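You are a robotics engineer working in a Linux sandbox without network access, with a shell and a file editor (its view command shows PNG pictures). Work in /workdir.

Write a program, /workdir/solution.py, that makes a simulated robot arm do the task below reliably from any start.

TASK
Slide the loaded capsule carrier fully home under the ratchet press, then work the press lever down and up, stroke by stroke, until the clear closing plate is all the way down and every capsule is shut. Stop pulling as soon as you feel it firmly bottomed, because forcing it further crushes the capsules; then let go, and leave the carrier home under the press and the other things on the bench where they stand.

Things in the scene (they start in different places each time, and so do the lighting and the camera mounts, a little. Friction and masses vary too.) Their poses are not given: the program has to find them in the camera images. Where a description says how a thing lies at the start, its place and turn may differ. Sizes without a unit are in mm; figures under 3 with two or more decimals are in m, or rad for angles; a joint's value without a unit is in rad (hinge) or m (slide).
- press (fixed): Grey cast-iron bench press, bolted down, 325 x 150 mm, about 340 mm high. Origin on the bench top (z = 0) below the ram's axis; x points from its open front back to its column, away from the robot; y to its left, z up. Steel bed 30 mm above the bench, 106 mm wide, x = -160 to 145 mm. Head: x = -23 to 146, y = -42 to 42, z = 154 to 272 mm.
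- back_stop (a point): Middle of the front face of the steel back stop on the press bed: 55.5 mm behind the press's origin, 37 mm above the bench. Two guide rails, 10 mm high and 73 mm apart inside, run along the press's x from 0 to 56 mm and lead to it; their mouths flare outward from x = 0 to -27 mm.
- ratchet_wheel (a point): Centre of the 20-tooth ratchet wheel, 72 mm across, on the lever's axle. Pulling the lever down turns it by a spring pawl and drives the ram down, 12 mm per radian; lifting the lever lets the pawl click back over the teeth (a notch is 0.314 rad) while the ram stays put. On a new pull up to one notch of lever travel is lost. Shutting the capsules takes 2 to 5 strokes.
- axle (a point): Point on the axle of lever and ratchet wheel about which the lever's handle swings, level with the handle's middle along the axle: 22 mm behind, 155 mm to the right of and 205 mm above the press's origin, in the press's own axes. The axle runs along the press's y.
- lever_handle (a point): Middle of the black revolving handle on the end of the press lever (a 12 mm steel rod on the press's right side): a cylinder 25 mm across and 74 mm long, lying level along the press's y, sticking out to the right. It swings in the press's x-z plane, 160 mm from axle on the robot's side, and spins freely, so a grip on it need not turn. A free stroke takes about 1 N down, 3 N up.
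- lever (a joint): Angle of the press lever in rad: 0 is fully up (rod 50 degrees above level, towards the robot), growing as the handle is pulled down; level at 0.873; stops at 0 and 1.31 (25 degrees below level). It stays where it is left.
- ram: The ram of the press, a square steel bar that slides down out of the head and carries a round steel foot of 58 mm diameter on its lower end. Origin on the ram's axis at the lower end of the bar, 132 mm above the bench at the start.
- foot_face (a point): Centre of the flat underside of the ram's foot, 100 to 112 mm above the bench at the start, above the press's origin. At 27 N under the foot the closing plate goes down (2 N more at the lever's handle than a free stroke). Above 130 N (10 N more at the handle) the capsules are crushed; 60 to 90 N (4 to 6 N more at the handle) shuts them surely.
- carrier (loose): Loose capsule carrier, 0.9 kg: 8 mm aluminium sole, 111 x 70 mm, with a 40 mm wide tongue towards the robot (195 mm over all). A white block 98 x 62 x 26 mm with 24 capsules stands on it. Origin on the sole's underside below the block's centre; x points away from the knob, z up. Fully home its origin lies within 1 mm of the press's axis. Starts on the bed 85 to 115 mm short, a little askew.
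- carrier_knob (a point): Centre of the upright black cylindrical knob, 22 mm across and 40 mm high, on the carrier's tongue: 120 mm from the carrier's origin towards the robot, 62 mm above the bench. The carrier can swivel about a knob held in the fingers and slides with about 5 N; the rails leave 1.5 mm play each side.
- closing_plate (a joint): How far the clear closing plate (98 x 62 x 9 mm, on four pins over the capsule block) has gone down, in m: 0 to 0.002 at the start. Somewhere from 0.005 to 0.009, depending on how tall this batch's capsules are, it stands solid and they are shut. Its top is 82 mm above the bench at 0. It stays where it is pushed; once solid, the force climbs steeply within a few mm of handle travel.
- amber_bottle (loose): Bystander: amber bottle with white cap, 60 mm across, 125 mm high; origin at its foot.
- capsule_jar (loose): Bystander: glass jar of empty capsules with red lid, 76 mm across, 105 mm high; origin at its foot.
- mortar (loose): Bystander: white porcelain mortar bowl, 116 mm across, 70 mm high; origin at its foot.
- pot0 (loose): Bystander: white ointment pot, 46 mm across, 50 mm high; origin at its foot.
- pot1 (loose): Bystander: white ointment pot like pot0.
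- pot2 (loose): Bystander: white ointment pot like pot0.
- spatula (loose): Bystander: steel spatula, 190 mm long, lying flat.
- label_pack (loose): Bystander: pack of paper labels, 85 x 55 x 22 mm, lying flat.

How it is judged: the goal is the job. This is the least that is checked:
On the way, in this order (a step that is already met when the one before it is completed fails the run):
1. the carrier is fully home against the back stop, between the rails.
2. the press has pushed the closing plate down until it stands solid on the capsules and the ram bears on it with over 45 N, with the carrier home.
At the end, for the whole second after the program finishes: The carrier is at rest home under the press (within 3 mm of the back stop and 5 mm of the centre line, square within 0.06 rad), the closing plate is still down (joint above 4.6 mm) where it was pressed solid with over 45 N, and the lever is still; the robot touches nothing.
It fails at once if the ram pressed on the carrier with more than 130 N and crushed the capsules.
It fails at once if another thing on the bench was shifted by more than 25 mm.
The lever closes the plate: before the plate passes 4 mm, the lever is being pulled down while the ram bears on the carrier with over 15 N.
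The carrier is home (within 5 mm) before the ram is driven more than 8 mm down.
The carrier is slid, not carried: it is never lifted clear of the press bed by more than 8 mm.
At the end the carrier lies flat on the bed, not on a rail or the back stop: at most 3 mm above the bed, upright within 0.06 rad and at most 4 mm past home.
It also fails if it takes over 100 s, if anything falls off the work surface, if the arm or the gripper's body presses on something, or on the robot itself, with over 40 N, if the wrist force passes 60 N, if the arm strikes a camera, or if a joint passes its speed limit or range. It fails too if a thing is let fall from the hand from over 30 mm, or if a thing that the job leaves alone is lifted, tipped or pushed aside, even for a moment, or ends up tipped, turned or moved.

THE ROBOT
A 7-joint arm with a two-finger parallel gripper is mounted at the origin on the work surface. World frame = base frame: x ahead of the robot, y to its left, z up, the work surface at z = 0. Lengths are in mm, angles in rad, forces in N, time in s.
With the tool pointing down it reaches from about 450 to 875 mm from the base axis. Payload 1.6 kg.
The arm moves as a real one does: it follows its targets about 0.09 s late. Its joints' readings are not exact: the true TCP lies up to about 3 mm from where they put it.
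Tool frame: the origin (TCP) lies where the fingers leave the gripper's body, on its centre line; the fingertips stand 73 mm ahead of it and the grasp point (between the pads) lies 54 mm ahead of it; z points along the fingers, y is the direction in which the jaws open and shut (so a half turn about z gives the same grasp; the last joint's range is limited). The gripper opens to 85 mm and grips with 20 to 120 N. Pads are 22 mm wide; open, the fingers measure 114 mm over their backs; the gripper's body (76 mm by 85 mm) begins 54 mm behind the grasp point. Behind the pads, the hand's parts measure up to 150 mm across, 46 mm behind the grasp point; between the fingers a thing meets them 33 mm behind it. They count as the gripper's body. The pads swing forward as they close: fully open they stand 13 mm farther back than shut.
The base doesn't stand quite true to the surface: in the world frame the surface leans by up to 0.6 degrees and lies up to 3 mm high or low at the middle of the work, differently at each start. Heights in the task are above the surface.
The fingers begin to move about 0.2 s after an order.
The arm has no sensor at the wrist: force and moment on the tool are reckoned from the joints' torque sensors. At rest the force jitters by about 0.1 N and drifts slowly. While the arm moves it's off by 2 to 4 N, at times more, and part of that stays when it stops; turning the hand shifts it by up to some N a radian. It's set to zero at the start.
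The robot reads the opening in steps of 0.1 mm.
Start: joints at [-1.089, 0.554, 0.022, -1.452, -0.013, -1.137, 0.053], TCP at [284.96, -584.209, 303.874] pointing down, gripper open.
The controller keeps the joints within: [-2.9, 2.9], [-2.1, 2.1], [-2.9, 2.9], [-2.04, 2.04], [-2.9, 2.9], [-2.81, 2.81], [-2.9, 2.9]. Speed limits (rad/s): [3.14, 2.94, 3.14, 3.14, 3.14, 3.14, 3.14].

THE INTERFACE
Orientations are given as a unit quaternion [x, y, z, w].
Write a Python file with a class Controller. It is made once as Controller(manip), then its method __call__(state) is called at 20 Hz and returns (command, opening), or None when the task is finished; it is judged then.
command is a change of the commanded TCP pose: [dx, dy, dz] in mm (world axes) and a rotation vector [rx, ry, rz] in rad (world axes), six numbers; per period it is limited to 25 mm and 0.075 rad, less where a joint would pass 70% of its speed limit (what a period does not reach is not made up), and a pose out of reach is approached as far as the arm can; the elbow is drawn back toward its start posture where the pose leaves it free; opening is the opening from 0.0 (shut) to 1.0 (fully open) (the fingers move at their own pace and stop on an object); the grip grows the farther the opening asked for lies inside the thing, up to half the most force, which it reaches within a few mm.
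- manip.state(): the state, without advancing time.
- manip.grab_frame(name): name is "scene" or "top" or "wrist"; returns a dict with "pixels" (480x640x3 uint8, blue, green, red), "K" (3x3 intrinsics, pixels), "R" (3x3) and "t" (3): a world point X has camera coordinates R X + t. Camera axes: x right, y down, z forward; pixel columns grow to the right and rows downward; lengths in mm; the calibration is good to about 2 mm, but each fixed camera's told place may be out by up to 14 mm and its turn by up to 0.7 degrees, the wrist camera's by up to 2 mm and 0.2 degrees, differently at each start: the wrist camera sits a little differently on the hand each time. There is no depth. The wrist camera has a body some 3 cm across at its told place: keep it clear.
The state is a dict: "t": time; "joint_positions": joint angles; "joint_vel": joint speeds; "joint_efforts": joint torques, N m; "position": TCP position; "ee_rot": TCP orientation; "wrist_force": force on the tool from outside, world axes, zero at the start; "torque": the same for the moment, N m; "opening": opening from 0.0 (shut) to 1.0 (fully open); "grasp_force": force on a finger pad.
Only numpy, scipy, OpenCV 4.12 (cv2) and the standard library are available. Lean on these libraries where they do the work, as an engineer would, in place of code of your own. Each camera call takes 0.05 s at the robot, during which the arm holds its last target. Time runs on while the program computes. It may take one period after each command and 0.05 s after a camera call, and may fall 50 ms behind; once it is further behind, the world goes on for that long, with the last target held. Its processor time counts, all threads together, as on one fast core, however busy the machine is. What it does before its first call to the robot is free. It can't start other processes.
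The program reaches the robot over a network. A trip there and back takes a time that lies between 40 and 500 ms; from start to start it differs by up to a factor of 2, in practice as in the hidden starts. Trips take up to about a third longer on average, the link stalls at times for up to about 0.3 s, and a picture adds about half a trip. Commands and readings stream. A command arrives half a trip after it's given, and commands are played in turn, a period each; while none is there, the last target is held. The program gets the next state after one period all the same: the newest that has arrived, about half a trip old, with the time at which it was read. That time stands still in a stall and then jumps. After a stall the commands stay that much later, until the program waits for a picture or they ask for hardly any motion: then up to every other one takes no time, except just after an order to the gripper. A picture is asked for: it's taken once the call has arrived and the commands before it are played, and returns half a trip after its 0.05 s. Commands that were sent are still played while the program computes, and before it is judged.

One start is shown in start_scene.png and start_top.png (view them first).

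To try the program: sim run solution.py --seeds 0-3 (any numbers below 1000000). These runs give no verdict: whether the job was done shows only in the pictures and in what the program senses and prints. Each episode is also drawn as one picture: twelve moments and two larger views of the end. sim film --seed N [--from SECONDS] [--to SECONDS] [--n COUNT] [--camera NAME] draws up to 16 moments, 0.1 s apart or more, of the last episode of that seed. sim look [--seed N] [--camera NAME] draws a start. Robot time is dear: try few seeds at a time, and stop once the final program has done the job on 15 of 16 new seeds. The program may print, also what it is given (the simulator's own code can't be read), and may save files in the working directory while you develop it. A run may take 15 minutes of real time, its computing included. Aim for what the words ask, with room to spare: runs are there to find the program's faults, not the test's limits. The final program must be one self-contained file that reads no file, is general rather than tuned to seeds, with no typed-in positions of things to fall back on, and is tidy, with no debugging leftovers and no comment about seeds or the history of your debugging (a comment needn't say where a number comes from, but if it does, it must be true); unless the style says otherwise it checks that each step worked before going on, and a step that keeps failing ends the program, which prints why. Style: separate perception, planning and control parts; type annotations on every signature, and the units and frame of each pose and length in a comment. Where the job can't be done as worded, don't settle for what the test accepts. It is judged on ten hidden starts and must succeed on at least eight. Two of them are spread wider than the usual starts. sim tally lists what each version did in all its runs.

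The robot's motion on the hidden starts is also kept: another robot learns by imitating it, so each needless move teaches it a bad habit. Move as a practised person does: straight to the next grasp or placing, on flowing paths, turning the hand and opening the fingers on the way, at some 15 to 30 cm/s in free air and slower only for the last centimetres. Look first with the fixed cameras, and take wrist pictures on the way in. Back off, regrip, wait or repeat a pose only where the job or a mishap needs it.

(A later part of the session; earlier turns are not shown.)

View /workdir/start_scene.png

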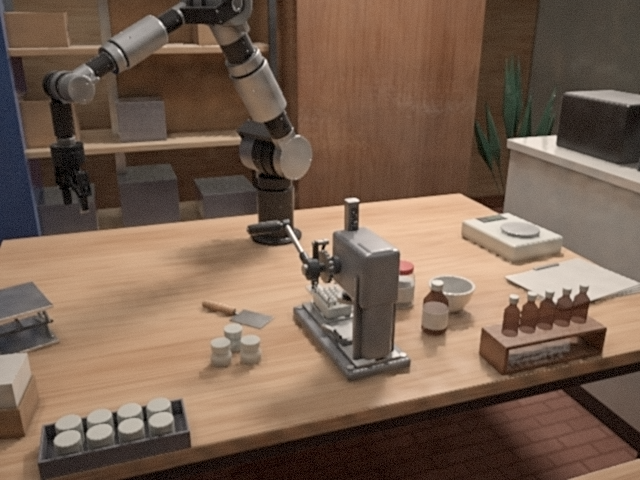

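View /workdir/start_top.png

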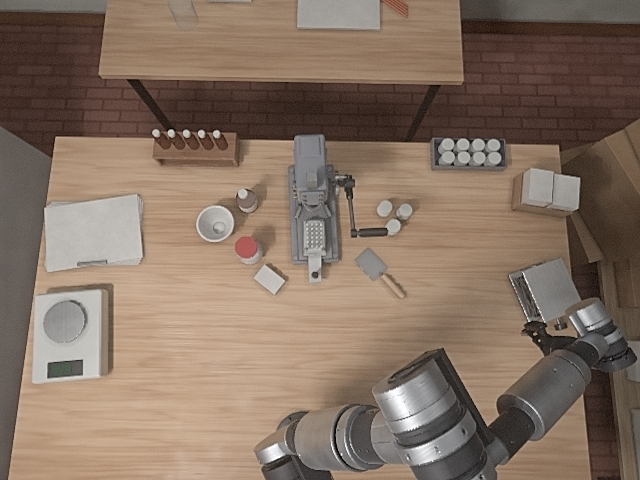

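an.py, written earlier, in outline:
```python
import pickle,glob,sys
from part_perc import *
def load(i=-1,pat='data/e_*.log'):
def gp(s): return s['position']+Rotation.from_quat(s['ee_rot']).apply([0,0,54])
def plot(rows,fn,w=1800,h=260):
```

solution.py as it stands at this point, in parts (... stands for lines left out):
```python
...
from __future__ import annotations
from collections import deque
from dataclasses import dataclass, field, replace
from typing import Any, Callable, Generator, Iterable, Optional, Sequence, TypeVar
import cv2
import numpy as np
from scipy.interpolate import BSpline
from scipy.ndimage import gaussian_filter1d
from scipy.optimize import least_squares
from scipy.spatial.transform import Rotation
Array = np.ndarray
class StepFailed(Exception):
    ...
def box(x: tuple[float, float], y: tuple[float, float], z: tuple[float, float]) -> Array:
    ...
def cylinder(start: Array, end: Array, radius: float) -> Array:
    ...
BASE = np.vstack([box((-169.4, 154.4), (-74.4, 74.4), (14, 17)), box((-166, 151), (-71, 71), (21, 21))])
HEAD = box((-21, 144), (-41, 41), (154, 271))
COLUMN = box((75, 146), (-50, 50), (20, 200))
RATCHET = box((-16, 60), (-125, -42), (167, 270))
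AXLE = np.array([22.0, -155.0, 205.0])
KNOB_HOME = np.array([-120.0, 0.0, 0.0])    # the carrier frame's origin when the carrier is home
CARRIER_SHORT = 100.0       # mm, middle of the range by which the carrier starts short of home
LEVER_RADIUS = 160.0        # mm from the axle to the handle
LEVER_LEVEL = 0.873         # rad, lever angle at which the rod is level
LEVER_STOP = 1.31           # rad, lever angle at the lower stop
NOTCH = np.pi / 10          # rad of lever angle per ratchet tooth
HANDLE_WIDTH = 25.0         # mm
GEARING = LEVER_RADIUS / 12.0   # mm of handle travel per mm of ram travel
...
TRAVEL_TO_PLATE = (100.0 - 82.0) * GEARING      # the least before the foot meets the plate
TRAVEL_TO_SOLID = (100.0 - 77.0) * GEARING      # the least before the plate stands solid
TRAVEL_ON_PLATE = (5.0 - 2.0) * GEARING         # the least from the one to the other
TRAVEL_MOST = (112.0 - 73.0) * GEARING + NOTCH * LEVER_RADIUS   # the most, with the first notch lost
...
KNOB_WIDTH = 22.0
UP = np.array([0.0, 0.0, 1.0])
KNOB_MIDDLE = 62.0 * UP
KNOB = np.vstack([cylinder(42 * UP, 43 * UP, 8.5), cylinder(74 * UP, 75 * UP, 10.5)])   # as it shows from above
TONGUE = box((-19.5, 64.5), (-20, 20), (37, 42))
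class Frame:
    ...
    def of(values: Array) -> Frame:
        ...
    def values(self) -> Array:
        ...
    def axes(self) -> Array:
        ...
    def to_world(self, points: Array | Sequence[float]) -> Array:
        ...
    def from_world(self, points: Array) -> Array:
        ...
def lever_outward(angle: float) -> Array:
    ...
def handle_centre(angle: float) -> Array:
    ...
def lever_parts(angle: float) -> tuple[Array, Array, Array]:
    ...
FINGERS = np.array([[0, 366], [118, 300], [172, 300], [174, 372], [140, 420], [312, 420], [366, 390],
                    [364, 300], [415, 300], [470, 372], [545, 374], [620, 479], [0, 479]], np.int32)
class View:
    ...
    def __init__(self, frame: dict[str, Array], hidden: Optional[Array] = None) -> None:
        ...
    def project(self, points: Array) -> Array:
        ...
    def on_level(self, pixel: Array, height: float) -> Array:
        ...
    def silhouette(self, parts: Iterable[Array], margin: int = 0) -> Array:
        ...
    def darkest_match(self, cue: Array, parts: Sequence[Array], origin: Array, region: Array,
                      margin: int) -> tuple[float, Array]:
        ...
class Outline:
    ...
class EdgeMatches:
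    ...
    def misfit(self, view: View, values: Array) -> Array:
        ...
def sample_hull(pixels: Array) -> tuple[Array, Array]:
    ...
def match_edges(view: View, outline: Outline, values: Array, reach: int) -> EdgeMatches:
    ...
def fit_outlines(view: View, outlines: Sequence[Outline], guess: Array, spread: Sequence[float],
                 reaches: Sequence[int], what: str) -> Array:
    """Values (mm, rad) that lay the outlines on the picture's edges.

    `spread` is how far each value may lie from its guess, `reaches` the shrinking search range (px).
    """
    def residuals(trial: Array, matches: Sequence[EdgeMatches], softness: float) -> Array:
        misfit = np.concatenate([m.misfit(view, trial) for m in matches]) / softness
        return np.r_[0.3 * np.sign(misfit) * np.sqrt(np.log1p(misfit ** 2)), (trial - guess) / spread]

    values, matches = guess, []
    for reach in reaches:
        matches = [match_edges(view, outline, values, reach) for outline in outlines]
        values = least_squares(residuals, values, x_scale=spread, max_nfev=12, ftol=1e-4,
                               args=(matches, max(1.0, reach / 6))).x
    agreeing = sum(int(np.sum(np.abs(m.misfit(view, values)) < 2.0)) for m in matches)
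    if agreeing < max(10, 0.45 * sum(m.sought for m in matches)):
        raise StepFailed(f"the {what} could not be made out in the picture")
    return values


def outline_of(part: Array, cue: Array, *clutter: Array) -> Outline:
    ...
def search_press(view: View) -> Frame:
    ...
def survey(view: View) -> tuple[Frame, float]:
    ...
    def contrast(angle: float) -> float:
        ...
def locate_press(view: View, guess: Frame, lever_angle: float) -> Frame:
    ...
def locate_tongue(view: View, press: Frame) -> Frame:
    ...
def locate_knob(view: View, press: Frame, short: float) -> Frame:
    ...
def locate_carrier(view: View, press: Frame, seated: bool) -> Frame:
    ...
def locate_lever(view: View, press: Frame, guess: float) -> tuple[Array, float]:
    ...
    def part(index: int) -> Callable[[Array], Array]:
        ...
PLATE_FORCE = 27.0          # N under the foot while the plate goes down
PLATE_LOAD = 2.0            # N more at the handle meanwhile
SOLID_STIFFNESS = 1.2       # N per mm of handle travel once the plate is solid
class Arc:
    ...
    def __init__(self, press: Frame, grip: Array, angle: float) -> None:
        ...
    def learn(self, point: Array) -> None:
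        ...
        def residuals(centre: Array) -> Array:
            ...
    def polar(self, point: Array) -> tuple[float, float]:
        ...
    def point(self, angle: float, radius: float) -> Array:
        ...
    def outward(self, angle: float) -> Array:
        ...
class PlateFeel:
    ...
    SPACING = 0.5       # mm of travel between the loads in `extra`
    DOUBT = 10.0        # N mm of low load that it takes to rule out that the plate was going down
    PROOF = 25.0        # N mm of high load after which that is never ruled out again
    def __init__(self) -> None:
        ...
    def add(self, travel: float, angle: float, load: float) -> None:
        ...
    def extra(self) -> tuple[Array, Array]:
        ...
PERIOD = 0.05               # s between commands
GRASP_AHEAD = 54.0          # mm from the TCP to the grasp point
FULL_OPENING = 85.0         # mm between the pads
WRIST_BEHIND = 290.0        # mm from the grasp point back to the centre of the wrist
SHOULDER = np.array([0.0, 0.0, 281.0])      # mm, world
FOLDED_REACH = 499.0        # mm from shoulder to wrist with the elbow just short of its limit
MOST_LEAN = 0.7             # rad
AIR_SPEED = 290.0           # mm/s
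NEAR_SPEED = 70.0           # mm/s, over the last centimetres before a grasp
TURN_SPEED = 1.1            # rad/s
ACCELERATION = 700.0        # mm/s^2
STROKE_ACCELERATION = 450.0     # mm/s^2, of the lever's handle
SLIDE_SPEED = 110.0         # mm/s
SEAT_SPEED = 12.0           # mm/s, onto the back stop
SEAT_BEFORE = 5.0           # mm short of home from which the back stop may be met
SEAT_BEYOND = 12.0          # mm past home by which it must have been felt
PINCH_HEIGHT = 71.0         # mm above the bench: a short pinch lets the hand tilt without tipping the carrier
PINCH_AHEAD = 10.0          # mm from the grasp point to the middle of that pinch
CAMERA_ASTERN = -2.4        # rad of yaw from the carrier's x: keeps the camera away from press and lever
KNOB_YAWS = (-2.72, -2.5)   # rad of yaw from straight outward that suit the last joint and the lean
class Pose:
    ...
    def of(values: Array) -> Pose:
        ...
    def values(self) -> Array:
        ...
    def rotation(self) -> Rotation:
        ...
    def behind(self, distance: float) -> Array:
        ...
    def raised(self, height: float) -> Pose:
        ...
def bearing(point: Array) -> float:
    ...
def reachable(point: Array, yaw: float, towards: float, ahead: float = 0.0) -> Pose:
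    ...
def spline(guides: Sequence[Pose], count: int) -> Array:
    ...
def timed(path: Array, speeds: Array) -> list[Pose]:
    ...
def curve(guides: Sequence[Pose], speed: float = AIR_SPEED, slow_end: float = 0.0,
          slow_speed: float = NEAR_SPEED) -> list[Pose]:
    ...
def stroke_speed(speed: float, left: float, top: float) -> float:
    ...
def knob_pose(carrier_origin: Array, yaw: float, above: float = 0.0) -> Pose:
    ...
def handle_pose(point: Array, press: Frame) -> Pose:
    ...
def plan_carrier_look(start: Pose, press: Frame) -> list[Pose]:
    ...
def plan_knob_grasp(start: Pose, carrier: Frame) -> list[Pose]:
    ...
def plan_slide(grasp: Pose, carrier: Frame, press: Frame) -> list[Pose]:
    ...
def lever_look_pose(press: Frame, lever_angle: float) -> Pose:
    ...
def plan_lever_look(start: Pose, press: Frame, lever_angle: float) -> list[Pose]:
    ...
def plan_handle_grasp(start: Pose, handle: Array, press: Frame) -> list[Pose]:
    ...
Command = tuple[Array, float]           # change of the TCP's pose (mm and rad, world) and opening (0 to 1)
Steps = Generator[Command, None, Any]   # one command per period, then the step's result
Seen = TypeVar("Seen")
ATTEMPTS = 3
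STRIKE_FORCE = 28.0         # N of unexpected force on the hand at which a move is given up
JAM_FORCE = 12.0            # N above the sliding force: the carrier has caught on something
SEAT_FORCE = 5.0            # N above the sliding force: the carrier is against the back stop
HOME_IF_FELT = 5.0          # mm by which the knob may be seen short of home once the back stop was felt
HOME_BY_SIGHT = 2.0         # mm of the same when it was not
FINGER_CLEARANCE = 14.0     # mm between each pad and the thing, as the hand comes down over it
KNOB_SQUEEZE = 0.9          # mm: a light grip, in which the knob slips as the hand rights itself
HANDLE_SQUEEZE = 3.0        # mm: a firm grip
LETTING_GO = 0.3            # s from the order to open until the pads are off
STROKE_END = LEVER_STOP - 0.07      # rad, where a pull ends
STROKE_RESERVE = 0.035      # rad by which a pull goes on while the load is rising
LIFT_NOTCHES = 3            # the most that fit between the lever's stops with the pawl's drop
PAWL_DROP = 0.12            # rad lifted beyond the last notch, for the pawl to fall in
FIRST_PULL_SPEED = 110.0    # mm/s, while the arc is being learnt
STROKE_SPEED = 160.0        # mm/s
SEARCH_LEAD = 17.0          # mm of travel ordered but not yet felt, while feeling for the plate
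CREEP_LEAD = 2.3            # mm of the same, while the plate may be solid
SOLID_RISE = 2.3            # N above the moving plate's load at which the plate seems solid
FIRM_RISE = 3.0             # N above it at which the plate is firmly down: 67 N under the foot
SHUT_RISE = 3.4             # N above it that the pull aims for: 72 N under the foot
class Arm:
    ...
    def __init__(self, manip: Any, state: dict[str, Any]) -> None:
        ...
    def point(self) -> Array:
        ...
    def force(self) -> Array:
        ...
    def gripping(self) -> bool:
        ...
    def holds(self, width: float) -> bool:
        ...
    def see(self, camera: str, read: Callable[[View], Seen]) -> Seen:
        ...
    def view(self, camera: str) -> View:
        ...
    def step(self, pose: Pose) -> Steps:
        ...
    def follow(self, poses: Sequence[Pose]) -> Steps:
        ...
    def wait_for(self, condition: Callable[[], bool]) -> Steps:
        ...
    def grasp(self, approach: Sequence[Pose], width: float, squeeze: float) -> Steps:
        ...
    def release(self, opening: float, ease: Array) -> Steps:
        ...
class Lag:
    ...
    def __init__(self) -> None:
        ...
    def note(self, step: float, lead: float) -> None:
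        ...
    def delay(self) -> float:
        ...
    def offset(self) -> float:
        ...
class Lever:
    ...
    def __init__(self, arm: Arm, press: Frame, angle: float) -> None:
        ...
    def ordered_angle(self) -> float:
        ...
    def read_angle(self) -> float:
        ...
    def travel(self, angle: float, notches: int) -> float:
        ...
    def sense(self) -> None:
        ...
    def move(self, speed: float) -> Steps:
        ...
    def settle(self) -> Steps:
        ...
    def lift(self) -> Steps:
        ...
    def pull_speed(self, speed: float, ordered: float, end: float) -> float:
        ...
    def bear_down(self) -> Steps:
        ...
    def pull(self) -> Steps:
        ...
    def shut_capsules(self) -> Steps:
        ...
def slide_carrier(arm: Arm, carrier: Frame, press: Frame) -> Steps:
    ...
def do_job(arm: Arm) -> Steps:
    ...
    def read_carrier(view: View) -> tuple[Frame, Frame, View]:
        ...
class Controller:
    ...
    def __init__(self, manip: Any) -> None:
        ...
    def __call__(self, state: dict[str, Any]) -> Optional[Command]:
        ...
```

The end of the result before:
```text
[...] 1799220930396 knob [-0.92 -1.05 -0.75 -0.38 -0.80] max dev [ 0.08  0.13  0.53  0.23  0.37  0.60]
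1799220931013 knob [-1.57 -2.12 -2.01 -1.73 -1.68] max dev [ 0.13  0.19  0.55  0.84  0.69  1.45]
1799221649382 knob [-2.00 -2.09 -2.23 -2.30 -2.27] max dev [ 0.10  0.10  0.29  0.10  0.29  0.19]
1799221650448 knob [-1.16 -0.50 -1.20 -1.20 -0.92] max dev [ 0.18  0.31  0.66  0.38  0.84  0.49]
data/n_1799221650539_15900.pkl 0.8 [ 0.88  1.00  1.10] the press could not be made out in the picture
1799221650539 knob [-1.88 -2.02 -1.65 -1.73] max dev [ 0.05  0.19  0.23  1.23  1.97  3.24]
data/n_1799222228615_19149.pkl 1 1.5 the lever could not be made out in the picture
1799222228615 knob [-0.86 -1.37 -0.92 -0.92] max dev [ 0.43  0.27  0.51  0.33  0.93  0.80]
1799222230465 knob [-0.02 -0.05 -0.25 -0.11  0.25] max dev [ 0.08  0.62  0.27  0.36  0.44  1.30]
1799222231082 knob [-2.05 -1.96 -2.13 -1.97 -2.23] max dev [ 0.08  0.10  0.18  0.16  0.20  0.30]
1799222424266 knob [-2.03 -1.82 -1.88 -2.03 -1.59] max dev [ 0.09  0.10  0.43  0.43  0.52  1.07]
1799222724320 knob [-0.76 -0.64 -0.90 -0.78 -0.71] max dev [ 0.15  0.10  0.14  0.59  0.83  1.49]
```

```bash
cd /workdir && cat tp2.py | head -40; ls data | head -80; python3 - <<'E'
from an import pickle,glob,np,cv2
from solution import *
for fn in sorted(glob.glob('data/n_*.pkl')):
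    v=View(pickle.load(open(fn,'rb'))['fr'][0]);P,q=survey(v)
    m=v.silhouette([P.to_world(p) for p in(BASE,HEAD,COLUMN)])>0;b=v.silhouette([box((450, 950), (-400, 400), (0, 0))])>0
    print(np.percentile(v.warmth[b],[25,50]).round(3),np.percentile(v.warmth[m],[50,75,90]).round(3))
E
```

```text
import pickle,glob,time
from solution import *
np.set_printoptions(precision=2,suppress=True)
for fn in sorted(glob.glob('data/r_*.pkl')):
    D=pickle.load(open(fn,'rb'));t=time.time();P,q=survey(View(D['fr'][0]));t1=time.time()
    W=[View(f,FINGERS) for f in D['fr'] if f['name']=='wrist'];A=locate_press(W[0],P,q);C=locate_carrier(W[0],A,False);t2=time.time()
    B=locate_press(W[1],A,q);H=locate_carrier(W[1],B,True);print(B.from_world(locate_carrier(W[1],B,False).origin),end=" ");h,a=locate_lever(W[1],B,q)
    g=[s for s in D['L'] if s['lv'] is not None];qt=LEVER_LEVEL-np.arctan2(*((Frame.of(D['press']).from_world(g[0]['position']+[0,0,-54])-g[-1]['lv'][6:9])*[-1,1,1])[[2,0]])
    print(A.from_world(P.origin),A.from_world(B.origin),'car',A.from_world(C.origin),'%.3f'%(C.yaw-A.yaw),'home',B.from_world(H.origin),'q %.2f %.3f true %.3f'%(q,a,qt),'t %.2f %.2f %.2f'%(t1-t,t2-t1,time.time()-t2))
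d=pickle.load(open(sorted(glob.glob('data/w_*'))[0],'rb'));P,q=survey(View(d['top']))
for f in d['fr'][:8]:
    v=View(f,FINGERS)
    try: A=locate_press(v,P,q);C=locate_carrier(v,A,False);print(A.values,A.from_world(C.origin),C.yaw-A.yaw)
    except StepFailed as e: print(e)
# overhead survey on the uncalibrated look pictures, with a borrowed calibration
O=[]
for k in range(2,26):
    f=dict(d['top'],pixels=cv2.imread('pics/look_%d.png'%k));v=View(f)
    try: P,q=survey(v)
    except StepFailed as e: print(k,e);continue
    im=cv2.resize(f['pixels'],None,fx=2,fy=2)
    for p in (BASE,HEAD,lever_parts(q)[0]): cv2.polylines(im,[cv2.convexHull((v.project(P.to_world(p))*2+.5).astype(np.int32))],True,(0,255,0))
    x,y=(v.project(P.origin[None])[0]*2).astype(int);O.append(cv2.putText(im[y-200:y+160,x-90:x+190].copy(),'%.2f'%q,(5,20),0,.6,(255,255,255)))
cv2.imwrite('t.png',np.vstack([np.hstack(O[k*8:k*8+8]) for k in range(3)]))
e_1799217711830.log
e_1799217711830.pkl
n_1799220930385_12250.pkl
n_1799220930396_12248.pkl
n_1799220931013_12253.pkl
n_1799221649382_15894.pkl
n_1799221650448_15897.pkl
n_1799221650539_15900.pkl
n_1799221650739_15895.pkl
n_1799222228615_19149.pkl
n_1799222230465_19150.pkl
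n_1799222231082_19148.pkl
n_1799222424266_21658.pkl
n_1799222724320_25995.pkl
p_1799216847015.pkl
p_1799216847270.pkl
p_1799216847350.pkl
p_1799216847658.pkl
r_1799218390992.pkl
r_1799218685864.pkl
r_1799218687749.pkl
r_1799218687787.pkl
r_1799218688045.pkl
w_1799217188690.pkl
[ 0.1  0.1] [ 0.0  0.0  0.0]
[ 0.1  0.1] [ 0.0  0.0  0.0]
[ 0.1  0.1] [ 0.0  0.0  0.0]
[ 0.1  0.1] [ 0.0  0.0  0.0]
[ 0.1  0.1] [-0.0  0.0  0.0]
[ 0.1  0.1] [ 0.0  0.0  0.0]
[ 0.1  0.1] [ 0.0  0.0  0.0]
[ 0.1  0.1] [ 0.0  0.0  0.0]
[ 0.1  0.1] [ 0.0  0.0  0.0]
[ 0.1  0.1] [ 0.0  0.0  0.0]
[ 0.1  0.1] [ 0.0  0.0  0.0]
[ 0.1  0.1] [-0.0  0.0  0.0]
```

```bash
cd /workdir && python3 - <<'E'
import pickle,glob,numpy as np,cv2
from solution import *
d=pickle.load(open(sorted(glob.glob('data/w_*'))[0],'rb'))
fs=[pickle.load(open(fn,'rb'))['fr'][0] for fn in sorted(glob.glob('data/n_*.pkl'))]+[dict(d['top'],pixels=cv2.imread('pics/look_%d.png'%k)) for k in range(2,26)]
for f in fs:
    v=View(f);P,q=survey(v)
    m=v.silhouette([P.to_world(p) for p in(BASE,HEAD,COLUMN)])>0;b=v.silhouette([box((450, 950), (-400, 400), (0, 0))])>0
    print('bench %.3f %.3f press %.3f %.3f %.3f'%(*np.percentile(v.warmth[b],[25,50]),*np.percentile(v.warmth[m],[50,75,90])))
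E
```

```text
bench 0.069 0.101 press 0.002 0.011 0.032
bench 0.060 0.112 press 0.001 0.011 0.031
bench 0.056 0.107 press 0.004 0.009 0.029
bench 0.090 0.115 press 0.005 0.014 0.039
bench 0.081 0.105 press -0.004 0.007 0.025
bench 0.086 0.099 press 0.006 0.013 0.033
bench 0.080 0.103 press 0.000 0.010 0.036
bench 0.080 0.103 press 0.000 0.010 0.036
bench 0.094 0.109 press 0.013 0.022 0.041
bench 0.063 0.105 press 0.001 0.008 0.041
bench 0.082 0.108 press 0.008 0.019 0.043
bench 0.097 0.109 press -0.003 0.004 0.027
bench 0.074 0.108 press 0.004 0.013 0.056
bench 0.083 0.113 press 0.006 0.015 0.048
bench 0.078 0.103 press 0.000 0.010 0.038
bench 0.063 0.102 press 0.003 0.013 0.038
bench 0.055 0.091 press -0.006 0.005 0.030
bench 0.076 0.097 press 0.011 0.024 0.054
bench 0.073 0.103 press 0.000 0.008 0.041
bench 0.052 0.098 press 0.000 0.007 0.034
bench 0.057 0.093 press -0.008 0.005 0.031
bench 0.094 0.111 press 0.008 0.020 0.045
bench 0.053 0.105 press -0.007 0.003 0.028
bench 0.080 0.102 press 0.009 0.019 0.042
bench 0.049 0.095 press -0.010 0.003 0.017
bench 0.062 0.104 press -0.006 0.008 0.041
bench 0.082 0.105 press 0.006 0.014 0.040
bench 0.071 0.100 press 0.010 0.026 0.069
bench 0.082 0.103 press 0.003 0.011 0.047
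bench 0.081 0.104 press -0.003 0.008 0.036
bench 0.082 0.100 press -0.001 0.007 0.037
bench 0.060 0.099 press -0.003 0.010 0.031
bench 0.063 0.102 press 0.007 0.014 0.034
bench 0.067 0.107 press 0.005 0.010 0.040
bench 0.077 0.098 press 0.007 0.013 0.035
bench 0.061 0.109 press 0.000 0.005 0.024
```

```bash
cd /workdir && python3 - <<'E'
import pickle,glob,numpy as np,cv2
src=open('solution.py').read().replace("    if agreeing < max(10","    print(what,'%.2f'%(agreeing/sum(m.sought for m in matches)),end=' ')\n    if agreeing < max(10")
open('/tmp/sx.py','w').write(src)
import sys;sys.path.insert(0,'/tmp')
from sx import *
for fn in sorted(glob.glob('data/[nr]_*.pkl')):
    fr=pickle.load(open(fn,'rb'))['fr'];W=[View(f,FINGERS) for f in fr if f['name']=='wrist']
    if len(W)<2: continue
    P,q=survey(View(fr[0]));P=locate_press(W[0],P,q);locate_carrier(W[0],P,False);P=locate_press(W[-1],P,q);locate_carrier(W[-1],P,True);h,a=locate_lever(W[-1],P,q);print('%.2f %.2f'%(q,a))
E
```

```text
press 0.92 press 0.97 carrier 0.95 press 0.79 knob 1.00 lever 0.68 0.58 0.62
press 0.91 press 0.80 carrier 0.96 press 0.98 knob 0.97 lever 0.76 0.38 0.41
press 0.95 press 0.99 carrier 0.96 press 1.00 knob 1.00 lever 0.84 0.18 0.20
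press 0.77 press 0.97 carrier 0.88 press 0.99 knob 1.00 lever 0.90 0.00 0.05
press 0.92 press 0.93 carrier 0.88 press 0.98 knob 0.86 lever 0.93 0.00 0.02
press 0.73 press 0.98 carrier 0.96 press 0.82 knob 1.00 lever 0.68 0.58 0.60
press 0.77 press 0.95 carrier 0.98 press 0.95 knob 1.00 lever 0.72 0.33 0.32
press 0.85 press 0.89 carrier 1.00 press 0.79 knob 0.79 lever 0.85 0.58 0.67
press 0.82 press 0.98 carrier 0.98 press 0.91 knob 1.00 lever 0.72 0.45 0.36
press 0.83 press 0.94 carrier 0.98 press 0.97 knob 1.00 lever 0.86 0.45 0.50
press 0.75 press 0.98 carrier 0.93 press 0.96 knob 1.00 lever 0.83 0.40 0.46
press 0.92 press 0.95 carrier 1.00 press 0.97 knob 0.97 lever 0.87 0.43 0.42
press 0.90 press 0.98 carrier 0.98 press 0.88 knob 1.00 lever 0.86 0.60 0.64
press 0.70 press 0.93 carrier 0.98 press 0.91 knob 1.00 lever 0.77 0.25 0.32
press 0.80 press 0.98 carrier 1.00 press 0.92 knob 1.00 lever 0.73 0.28 0.35
press 0.94 press 0.98 carrier 0.98 press 0.98 knob 1.00 lever 0.79 0.45 0.49
```

```bash
cd /workdir && sim run solution.py --seeds 2002,3000,3001,3002,3003 | grep -v drawn
```

```text
seed 2002: ran (26.81 s, 0.17 s of it while the program computed)
  peaks (forces smoothed over 0.04 s; joint_speed as a share of its limit): {'wrist_N': 17.24, 'joint_speed': 0.44}
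  printed:
    The carrier is home: its knob is seen 0.9 mm from its place.
    Done: the plate bottomed on stroke 3, with about 73 N under the foot.
seed 3000: ran (31.29 s, 0.17 s of it while the program computed)
  peaks (forces smoothed over 0.04 s; joint_speed as a share of its limit): {'wrist_N': 21.88, 'joint_speed': 0.42}
  printed:
    The carrier is home: its knob is seen 0.4 mm from its place.
    Done: the plate bottomed on stroke 3, with about 72 N under the foot.
seed 3001: ran (26.22 s, 0.07 s of it while the program computed)
  peaks (forces smoothed over 0.04 s; joint_speed as a share of its limit): {'wrist_N': 16.11, 'joint_speed': 0.37}
  printed:
    The carrier is home: its knob is seen 1.6 mm from its place.
    Done: the plate bottomed on stroke 3, with about 73 N under the foot.
seed 3002: ran (28.92 s, 0.09 s of it while the program computed)
  peaks (forces smoothed over 0.04 s; joint_speed as a share of its limit): {'wrist_N': 27.11, 'joint_speed': 0.42}
  printed:
    The carrier is home: its knob is seen 1.8 mm from its place.
    Done: the plate bottomed on stroke 3, with about 75 N under the foot.
seed 3003: ran (24.33 s)
  peaks (forces smoothed over 0.04 s; joint_speed as a share of its limit): {'wrist_N': 23.77, 'joint_speed': 0.39}
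  printed:
    The carrier is home: its knob is seen 0.7 mm from its place.
    Done: the plate bottomed on stroke 3, with about 79 N under the foot.
5 run
```

```bash
cd /workdir && sim run solution.py --seeds 3004-3009 | grep -v drawn; sim film --seed 3002 --from 3.5 --to 11 --n 16 --camera wrist
```

```text
seed 3004: ran (30.98 s, 0.14 s of it while the program computed)
  peaks (forces smoothed over 0.04 s; joint_speed as a share of its limit): {'wrist_N': 24.3, 'joint_speed': 0.4}
  printed:
    The carrier is home: its knob is seen 0.1 mm from its place.
    Done: the plate bottomed on stroke 3, with about 82 N under the foot.
seed 3005: ran (34.52 s, 0.15 s of it while the program computed)
  peaks (forces smoothed over 0.04 s; joint_speed as a share of its limit): {'wrist_N': 15.87, 'joint_speed': 0.4}
  printed:
    The carrier is home: its knob is seen 1.3 mm from its place.
    Done: the plate bottomed on stroke 4, with about 69 N under the foot.
seed 3006: ran (28.51 s, 0.17 s of it while the program computed)
  peaks (forces smoothed over 0.04 s; joint_speed as a share of its limit): {'wrist_N': 35.76, 'joint_speed': 0.42}
  printed:
    The carrier is home: its knob is seen 0.6 mm from its place.
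    Stopped: the lever is stuck.
seed 3007: ran (24.51 s, 0.19 s of it while the program computed)
  peaks (forces smoothed over 0.04 s; joint_speed as a share of its limit): {'wrist_N': 16.55, 'joint_speed': 0.4}
  printed:
    The carrier is home: its knob is seen 1.7 mm from its place.
    Done: the plate bottomed on stroke 3, with about 73 N under the foot.
seed 3008: ran (38.22 s, 0.07 s of it while the program computed)
  peaks (forces smoothed over 0.04 s; joint_speed as a share of its limit): {'wrist_N': 15.52, 'joint_speed': 0.38}
  printed:
    The carrier is home: its knob is seen 1.4 mm from its place.
    Done: the plate bottomed on stroke 4, with about 69 N under the foot.
seed 3009: ran (26.93 s, 0.07 s of it while the program computed)
  peaks (forces smoothed over 0.04 s; joint_speed as a share of its limit): {'wrist_N': 18.03, 'joint_speed': 0.42}
  printed:
    The carrier is home: its knob is seen 1.7 mm from its place.
    Done: the plate bottomed on stroke 3, with about 76 N under the foot.
6 run
picture: /workdir/pics/part_3_3002.png
```

```bash
cd /workdir && cat solution.py part_dev.py > exp.py && sim run exp.py --seeds 3006 && python3 - <<'E'
from an import *
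from solution import *
np.set_printoptions(precision=1,suppress=True,linewidth=220)
D=pickle.load(open(sorted(glob.glob('data/n_*.pkl'))[-1],'rb'));P=Frame.of(D['press'])
L=[s for s in D['L'] if s['lv'] is not None];V=np.array([s['lv'] for s in L]);t=np.array([s['t'] for s in L])
F=(np.array([s['wrist_force'] for s in L])-D['idle'])@P.axes
tan=np.array([f@lever_outward(a-np.pi/2) for f,a in zip(F,V[:,1])]);rad=np.array([f@lever_outward(a) for f,a in zip(F,V[:,1])])
plot([(('angles',0,1.4),[(t,V[:,0]),(t,V[:,1])]),(('tan rad y',-30,30),[(t,tan),(t,rad),(t,F[:,1])])],'t.png',h=500)
for i in range(len(L)-45,len(L)):print('%.2f ord %.3f read %.3f deep %.1f clear %.0f rise %.1f off %.1f dl %.2f n %d'%(t[i],*V[i,:8]),V[i,8:]-AXLE,np.r_[tan[i],rad[i],F[i,1]],np.array(L[i]['joint_positions']).round(2).tolist())
E
```

View /workdir/t.png

```text
seed 3006: ran (28.51 s, 0.17 s of it while the program computed)
  peaks (forces smoothed over 0.04 s; joint_speed as a share of its limit): {'wrist_N': 35.76, 'joint_speed': 0.42}
  printed:
    press [655.43  43.76   1.71  -0.06] carrier [-230.48   -5.63] 0.036 False
    press [656.62  43.77   3.26  -0.06] carrier [-120.63   -2.39] 0.000 True
    The carrier is home: its knob is seen 0.6 mm from its place.
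    Stopped: the lever is stuck.
    n_1799223343879_3603 q0 0.502/0.492 deepest 484 clear 369 rise -7.0 delay 0.20 off 0.9
seed 3006 drawn, picture: /workdir/pics/film_41_3006.png
1 run
24.68 ord 0.745 read 1.015 deep 420.6 clear 369 rise 0.3 off 0.9 dl 0.20 n 9 [-1.4  1.4 -0.4] [-6.1 -0.9  6.6] [-0.09, 0.43, -0.07, -1.86, 0.04, -0.86, 1.45]
24.73 ord 0.695 read 0.963 deep 420.6 clear 369 rise 0.3 off 0.9 dl 0.20 n 9 [-1.4  1.4 -0.4] [-5.8 -1.9  5.8] [-0.09, 0.42, -0.08, -1.85, 0.04, -0.88, 1.45]
24.79 ord 0.645 read 0.903 deep 420.6 clear 369 rise 0.3 off 0.9 dl 0.20 n 9 [-1.4  1.4 -0.4] [-4.8 -0.4  5.1] [-0.09, 0.4, -0.08, -1.84, 0.04, -0.9, 1.45]
24.82 ord 0.595 read 0.869 deep 420.6 clear 369 rise 0.3 off 0.9 dl 0.20 n 9 [-1.4  1.4 -0.4] [-4.5 -2.0  6.7] [-0.09, 0.4, -0.08, -1.84, 0.04, -0.91, 1.45]
24.82 ord 0.545 read 0.869 deep 420.6 clear 369 rise 0.3 off 0.9 dl 0.20 n 9 [-1.4  1.4 -0.4] [-4.5 -2.0  6.7] [-0.09, 0.4, -0.08, -1.84, 0.04, -0.91, 1.45]
24.82 ord 0.495 read 0.869 deep 420.6 clear 369 rise 0.3 off 0.9 dl 0.20 n 9 [-1.4  1.4 -0.4] [-4.5 -2.0  6.7] [-0.09, 0.4, -0.08, -1.84, 0.04, -0.91, 1.45]
24.82 ord 0.445 read 0.869 deep 420.6 clear 369 rise 0.3 off 0.9 dl 0.20 n 9 [-1.4  1.4 -0.4] [-4.5 -2.0  6.7] [-0.09, 0.4, -0.08, -1.84, 0.04, -0.91, 1.45]
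24.82 ord 0.395 read 0.869 deep 420.6 clear 369 rise 0.3 off 0.9 dl 0.20 n 9 [-1.4  1.4 -0.4] [-4.5 -2.0  6.7] [-0.09, 0.4, -0.08, -1.84, 0.04, -0.91, 1.45]
25.07 ord 0.345 read 0.691 deep 420.6 clear 369 rise 0.3 off 0.9 dl 0.20 n 9 [-1.4  1.4 -0.4] [-5.0 -2.1  5.7] [-0.09, 0.36, -0.08, -1.8, 0.04, -0.97, 1.45]
25.13 ord 0.300 read 0.691 deep 484.3 clear 369 rise -7.0 off 0.9 dl 0.20 n 9 [-1.4  1.4 -0.4] [-3.9 -2.8  5.4] [-0.09, 0.36, -0.08, -1.8, 0.04, -0.97, 1.45]
25.19 ord 0.262 read 0.685 deep 484.3 clear 369 rise -7.0 off 0.9 dl 0.20 n 9 [-1.4  1.4 -0.4] [-6.0 -5.7  7.4] [-0.09, 0.36, -0.08, -1.8, 0.04, -0.98, 1.45]
25.23 ord 0.231 read 0.663 deep 484.3 clear 369 rise -7.0 off 0.9 dl 0.20 n 9 [-1.4  1.4 -0.4] [-5.3 -5.1  6.9] [-0.09, 0.36, -0.08, -1.79, 0.04, -0.99, 1.46]
25.28 ord 0.207 read 0.620 deep 484.3 clear 369 rise -7.0 off 0.9 dl 0.20 n 9 [-1.4  1.4 -0.4] [-5.1 -3.7  7.0] [-0.09, 0.36, -0.08, -1.78, 0.03, -1.01, 1.46]
25.33 ord 0.191 read 0.569 deep 484.3 clear 369 rise -7.0 off 0.9 dl 0.20 n 9 [-1.4  1.4 -0.4] [-4.4 -2.3  3.8] [-0.09, 0.35, -0.08, -1.76, 0.03, -1.03, 1.46]
25.38 ord 0.181 read 0.515 deep 484.3 clear 369 rise -7.0 off 0.9 dl 0.20 n 9 [-1.4  1.4 -0.4] [-4.0 -2.1  4.3] [-0.09, 0.35, -0.07, -1.75, 0.03, -1.05, 1.46]
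25.43 ord 0.179 read 0.471 deep 484.3 clear 369 rise -7.0 off 0.9 dl 0.20 n 9 [-1.4  1.4 -0.4] [-4.8 -4.2  3.8] [-0.09, 0.35, -0.07, -1.73, 0.03, -1.06, 1.46]
25.49 ord 0.186 read 0.403 deep 484.3 clear 369 rise -7.0 off 0.9 dl 0.20 n 9 [-1.4  1.4 -0.4] [-4.0 -2.6  3.1] [-0.09, 0.34, -0.07, -1.71, 0.03, -1.09, 1.46]
25.54 ord 0.200 read 0.354 deep 484.3 clear 369 rise -7.0 off 0.9 dl 0.20 n 9 [-1.4  1.4 -0.4] [-3.9 -3.4  3.9] [-0.09, 0.34, -0.07, -1.69, 0.03, -1.11, 1.47]
25.58 ord 0.221 read 0.315 deep 484.3 clear 369 rise -7.0 off 0.9 dl 0.20 n 9 [-1.4  1.4 -0.4] [-5.7 -4.2  2.3] [-0.09, 0.34, -0.07, -1.68, 0.03, -1.12, 1.47]
25.64 ord 0.248 read 0.266 deep 484.3 clear 369 rise -7.0 off 0.9 dl 0.20 n 9 [-1.4  1.4 -0.4] [-4.3 -4.0  4.5] [-0.09, 0.34, -0.06, -1.66, 0.02, -1.14, 1.47]
25.68 ord 0.274 read 0.237 deep 484.3 clear 369 rise -7.0 off 0.9 dl 0.20 n 9 [-1.4  1.4 -0.4] [-2.8 -4.7  3.5] [-0.09, 0.35, -0.06, -1.65, 0.02, -1.15, 1.47]
25.74 ord 0.301 read 0.208 deep 484.3 clear 369 rise -7.0 off 0.9 dl 0.20 n 9 [-1.4  1.4 -0.4] [-2.3 -2.9  2.7] [-0.09, 0.35, -0.06, -1.63, 0.02, -1.16, 1.47]
25.79 ord 0.327 read 0.193 deep 484.3 clear 369 rise -7.0 off 0.9 dl 0.20 n 9 [-1.4  1.4 -0.4] [-4.4 -1.1  3.9] [-0.1, 0.35, -0.06, -1.63, 0.02, -1.17, 1.47]
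25.83 ord 0.354 read 0.186 deep 484.3 clear 369 rise -7.0 off 0.9 dl 0.20 n 9 [-1.4  1.4 -0.4] [-3.7  0.2  4.2] [-0.1, 0.35, -0.06, -1.62, 0.02, -1.17, 1.47]
25.88 ord 0.381 read 0.184 deep 484.3 clear 369 rise -7.0 off 0.9 dl 0.20 n 9 [-1.4  1.4 -0.4] [-4.4  2.4  5.0] [-0.1, 0.35, -0.06, -1.62, 0.02, -1.17, 1.47]
25.93 ord 0.407 read 0.184 deep 484.3 clear 369 rise -7.0 off 0.9 dl 0.20 n 9 [-1.4  1.4 -0.4] [-1.3  3.9  5.5] [-0.1, 0.35, -0.06, -1.62, 0.02, -1.17, 1.47]
25.99 ord 0.434 read 0.197 deep 484.3 clear 369 rise -7.0 off 0.9 dl 0.20 n 9 [-1.4  1.4 -0.4] [ 0.7  7.9  3.5] [-0.1, 0.35, -0.06, -1.63, 0.02, -1.17, 1.47]
26.04 ord 0.460 read 0.218 deep 484.3 clear 369 rise -7.0 off 0.9 dl 0.20 n 9 [-1.4  1.4 -0.4] [ 0.4  8.7  3.2] [-0.1, 0.35, -0.06, -1.63, 0.02, -1.16, 1.47]
26.09 ord 0.487 read 0.244 deep 484.3 clear 369 rise -7.0 off 0.9 dl 0.20 n 9 [-1.4  1.4 -0.4] [ 2.6  8.3  6.1] [-0.1, 0.35, -0.06, -1.65, 0.02, -1.15, 1.47]
26.12 ord 0.514 read 0.262 deep 484.3 clear 369 rise -7.0 off 0.9 dl 0.20 n 9 [-1.4  1.4 -0.4] [ 1.9  7.6  7.0] [-0.1, 0.35, -0.06, -1.65, 0.02, -1.15, 1.47]
26.17 ord 0.540 read 0.285 deep 484.3 clear 369 rise -7.0 off 0.9 dl 0.20 n 9 [-1.4  1.4 -0.4] [ 1.1  7.0  7.4] [-0.1, 0.35, -0.06, -1.66, 0.02, -1.14, 1.47]
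26.17 ord 0.567 read 0.285 deep 484.3 clear 369 rise -7.0 off 0.9 dl 0.20 n 9 [-1.4  1.4 -0.4] [ 1.1  7.0  7.4] [-0.1, 0.35, -0.06, -1.66, 0.02, -1.14, 1.47]
26.17 ord 0.593 read 0.285 deep 484.3 clear 369 rise -7.0 off 0.9 dl 0.20 n 9 [-1.4  1.4 -0.4] [ 1.1  7.0  7.4] [-0.1, 0.35, -0.06, -1.66, 0.02, -1.14, 1.47]
26.32 ord 0.620 read 0.362 deep 484.3 clear 369 rise -7.0 off 0.9 dl 0.20 n 9 [-1.4  1.4 -0.4] [ 2.9  7.9  8.3] [-0.09, 0.34, -0.06, -1.69, 0.02, -1.11, 1.47]
26.39 ord 0.644 read 0.401 deep 484.3 clear 369 rise -7.0 off 0.9 dl 0.20 n 9 [-1.4  1.4 -0.4] [ 4.0  6.8  8.1] [-0.09, 0.34, -0.06, -1.71, 0.02, -1.09, 1.47]
26.44 ord 0.661 read 0.426 deep 484.3 clear 369 rise -7.0 off 0.9 dl 0.20 n 9 [-1.4  1.4 -0.4] [ 2.4  7.6  8.6] [-0.09, 0.34, -0.06, -1.72, 0.02, -1.08, 1.47]
26.49 ord 0.671 read 0.451 deep 484.3 clear 369 rise -7.0 off 0.9 dl 0.20 n 9 [-1.4  1.4 -0.4] [ 4.4  4.9  9.0] [-0.09, 0.34, -0.06, -1.73, 0.02, -1.07, 1.46]
26.54 ord 0.674 read 0.475 deep 484.3 clear 369 rise -7.0 off 0.9 dl 0.20 n 9 [-1.4  1.4 -0.4] [ 2.5  4.7  8.8] [-0.09, 0.35, -0.06, -1.74, 0.03, -1.06, 1.46]
26.59 ord 0.678 read 0.501 deep 484.3 clear 369 rise -7.0 off 0.9 dl 0.20 n 9 [-1.4  1.4 -0.4] [ 3.9  5.9  7.6] [-0.09, 0.35, -0.07, -1.75, 0.03, -1.05, 1.46]
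26.63 ord 0.681 read 0.523 deep 484.3 clear 369 rise -7.0 off 0.9 dl 0.20 n 9 [-1.4  1.4 -0.4] [ 4.9  4.6  9.2] [-0.09, 0.35, -0.07, -1.75, 0.03, -1.04, 1.46]
26.69 ord 0.685 read 0.553 deep 484.3 clear 369 rise -7.0 off 0.9 dl 0.20 n 9 [-1.4  1.4 -0.5] [ 10.2   7.8   9.6] [-0.09, 0.35, -0.07, -1.76, 0.03, -1.03, 1.46]
26.74 ord 0.689 read 0.576 deep 484.3 clear 369 rise -7.0 off 0.9 dl 0.20 n 9 [-1.4  1.4 -0.5] [ 14.4   9.8   9.6] [-0.09, 0.35, -0.07, -1.77, 0.03, -1.02, 1.46]
26.78 ord 0.692 read 0.595 deep 484.3 clear 369 rise -7.0 off 0.9 dl 0.20 n 9 [-1.4  1.4 -0.5] [ 17.3  10.9   9.2] [-0.09, 0.35, -0.07, -1.78, 0.03, -1.01, 1.46]
26.82 ord 0.696 read 0.612 deep 484.3 clear 369 rise -7.0 off 0.9 dl 0.20 n 9 [-1.4  1.4 -0.5] [ 21.3  12.6  10.4] [-0.09, 0.36, -0.07, -1.78, 0.03, -1.01, 1.46]
26.89 ord 0.696 read 0.612 deep 484.3 clear 369 rise -7.0 off 0.9 dl 0.20 n 9 [-1.4  1.4 -0.5] [ 23.5  15.1  11.5] [-0.09, 0.36, -0.07, -1.79, 0.03, -1.0, 1.46]
```

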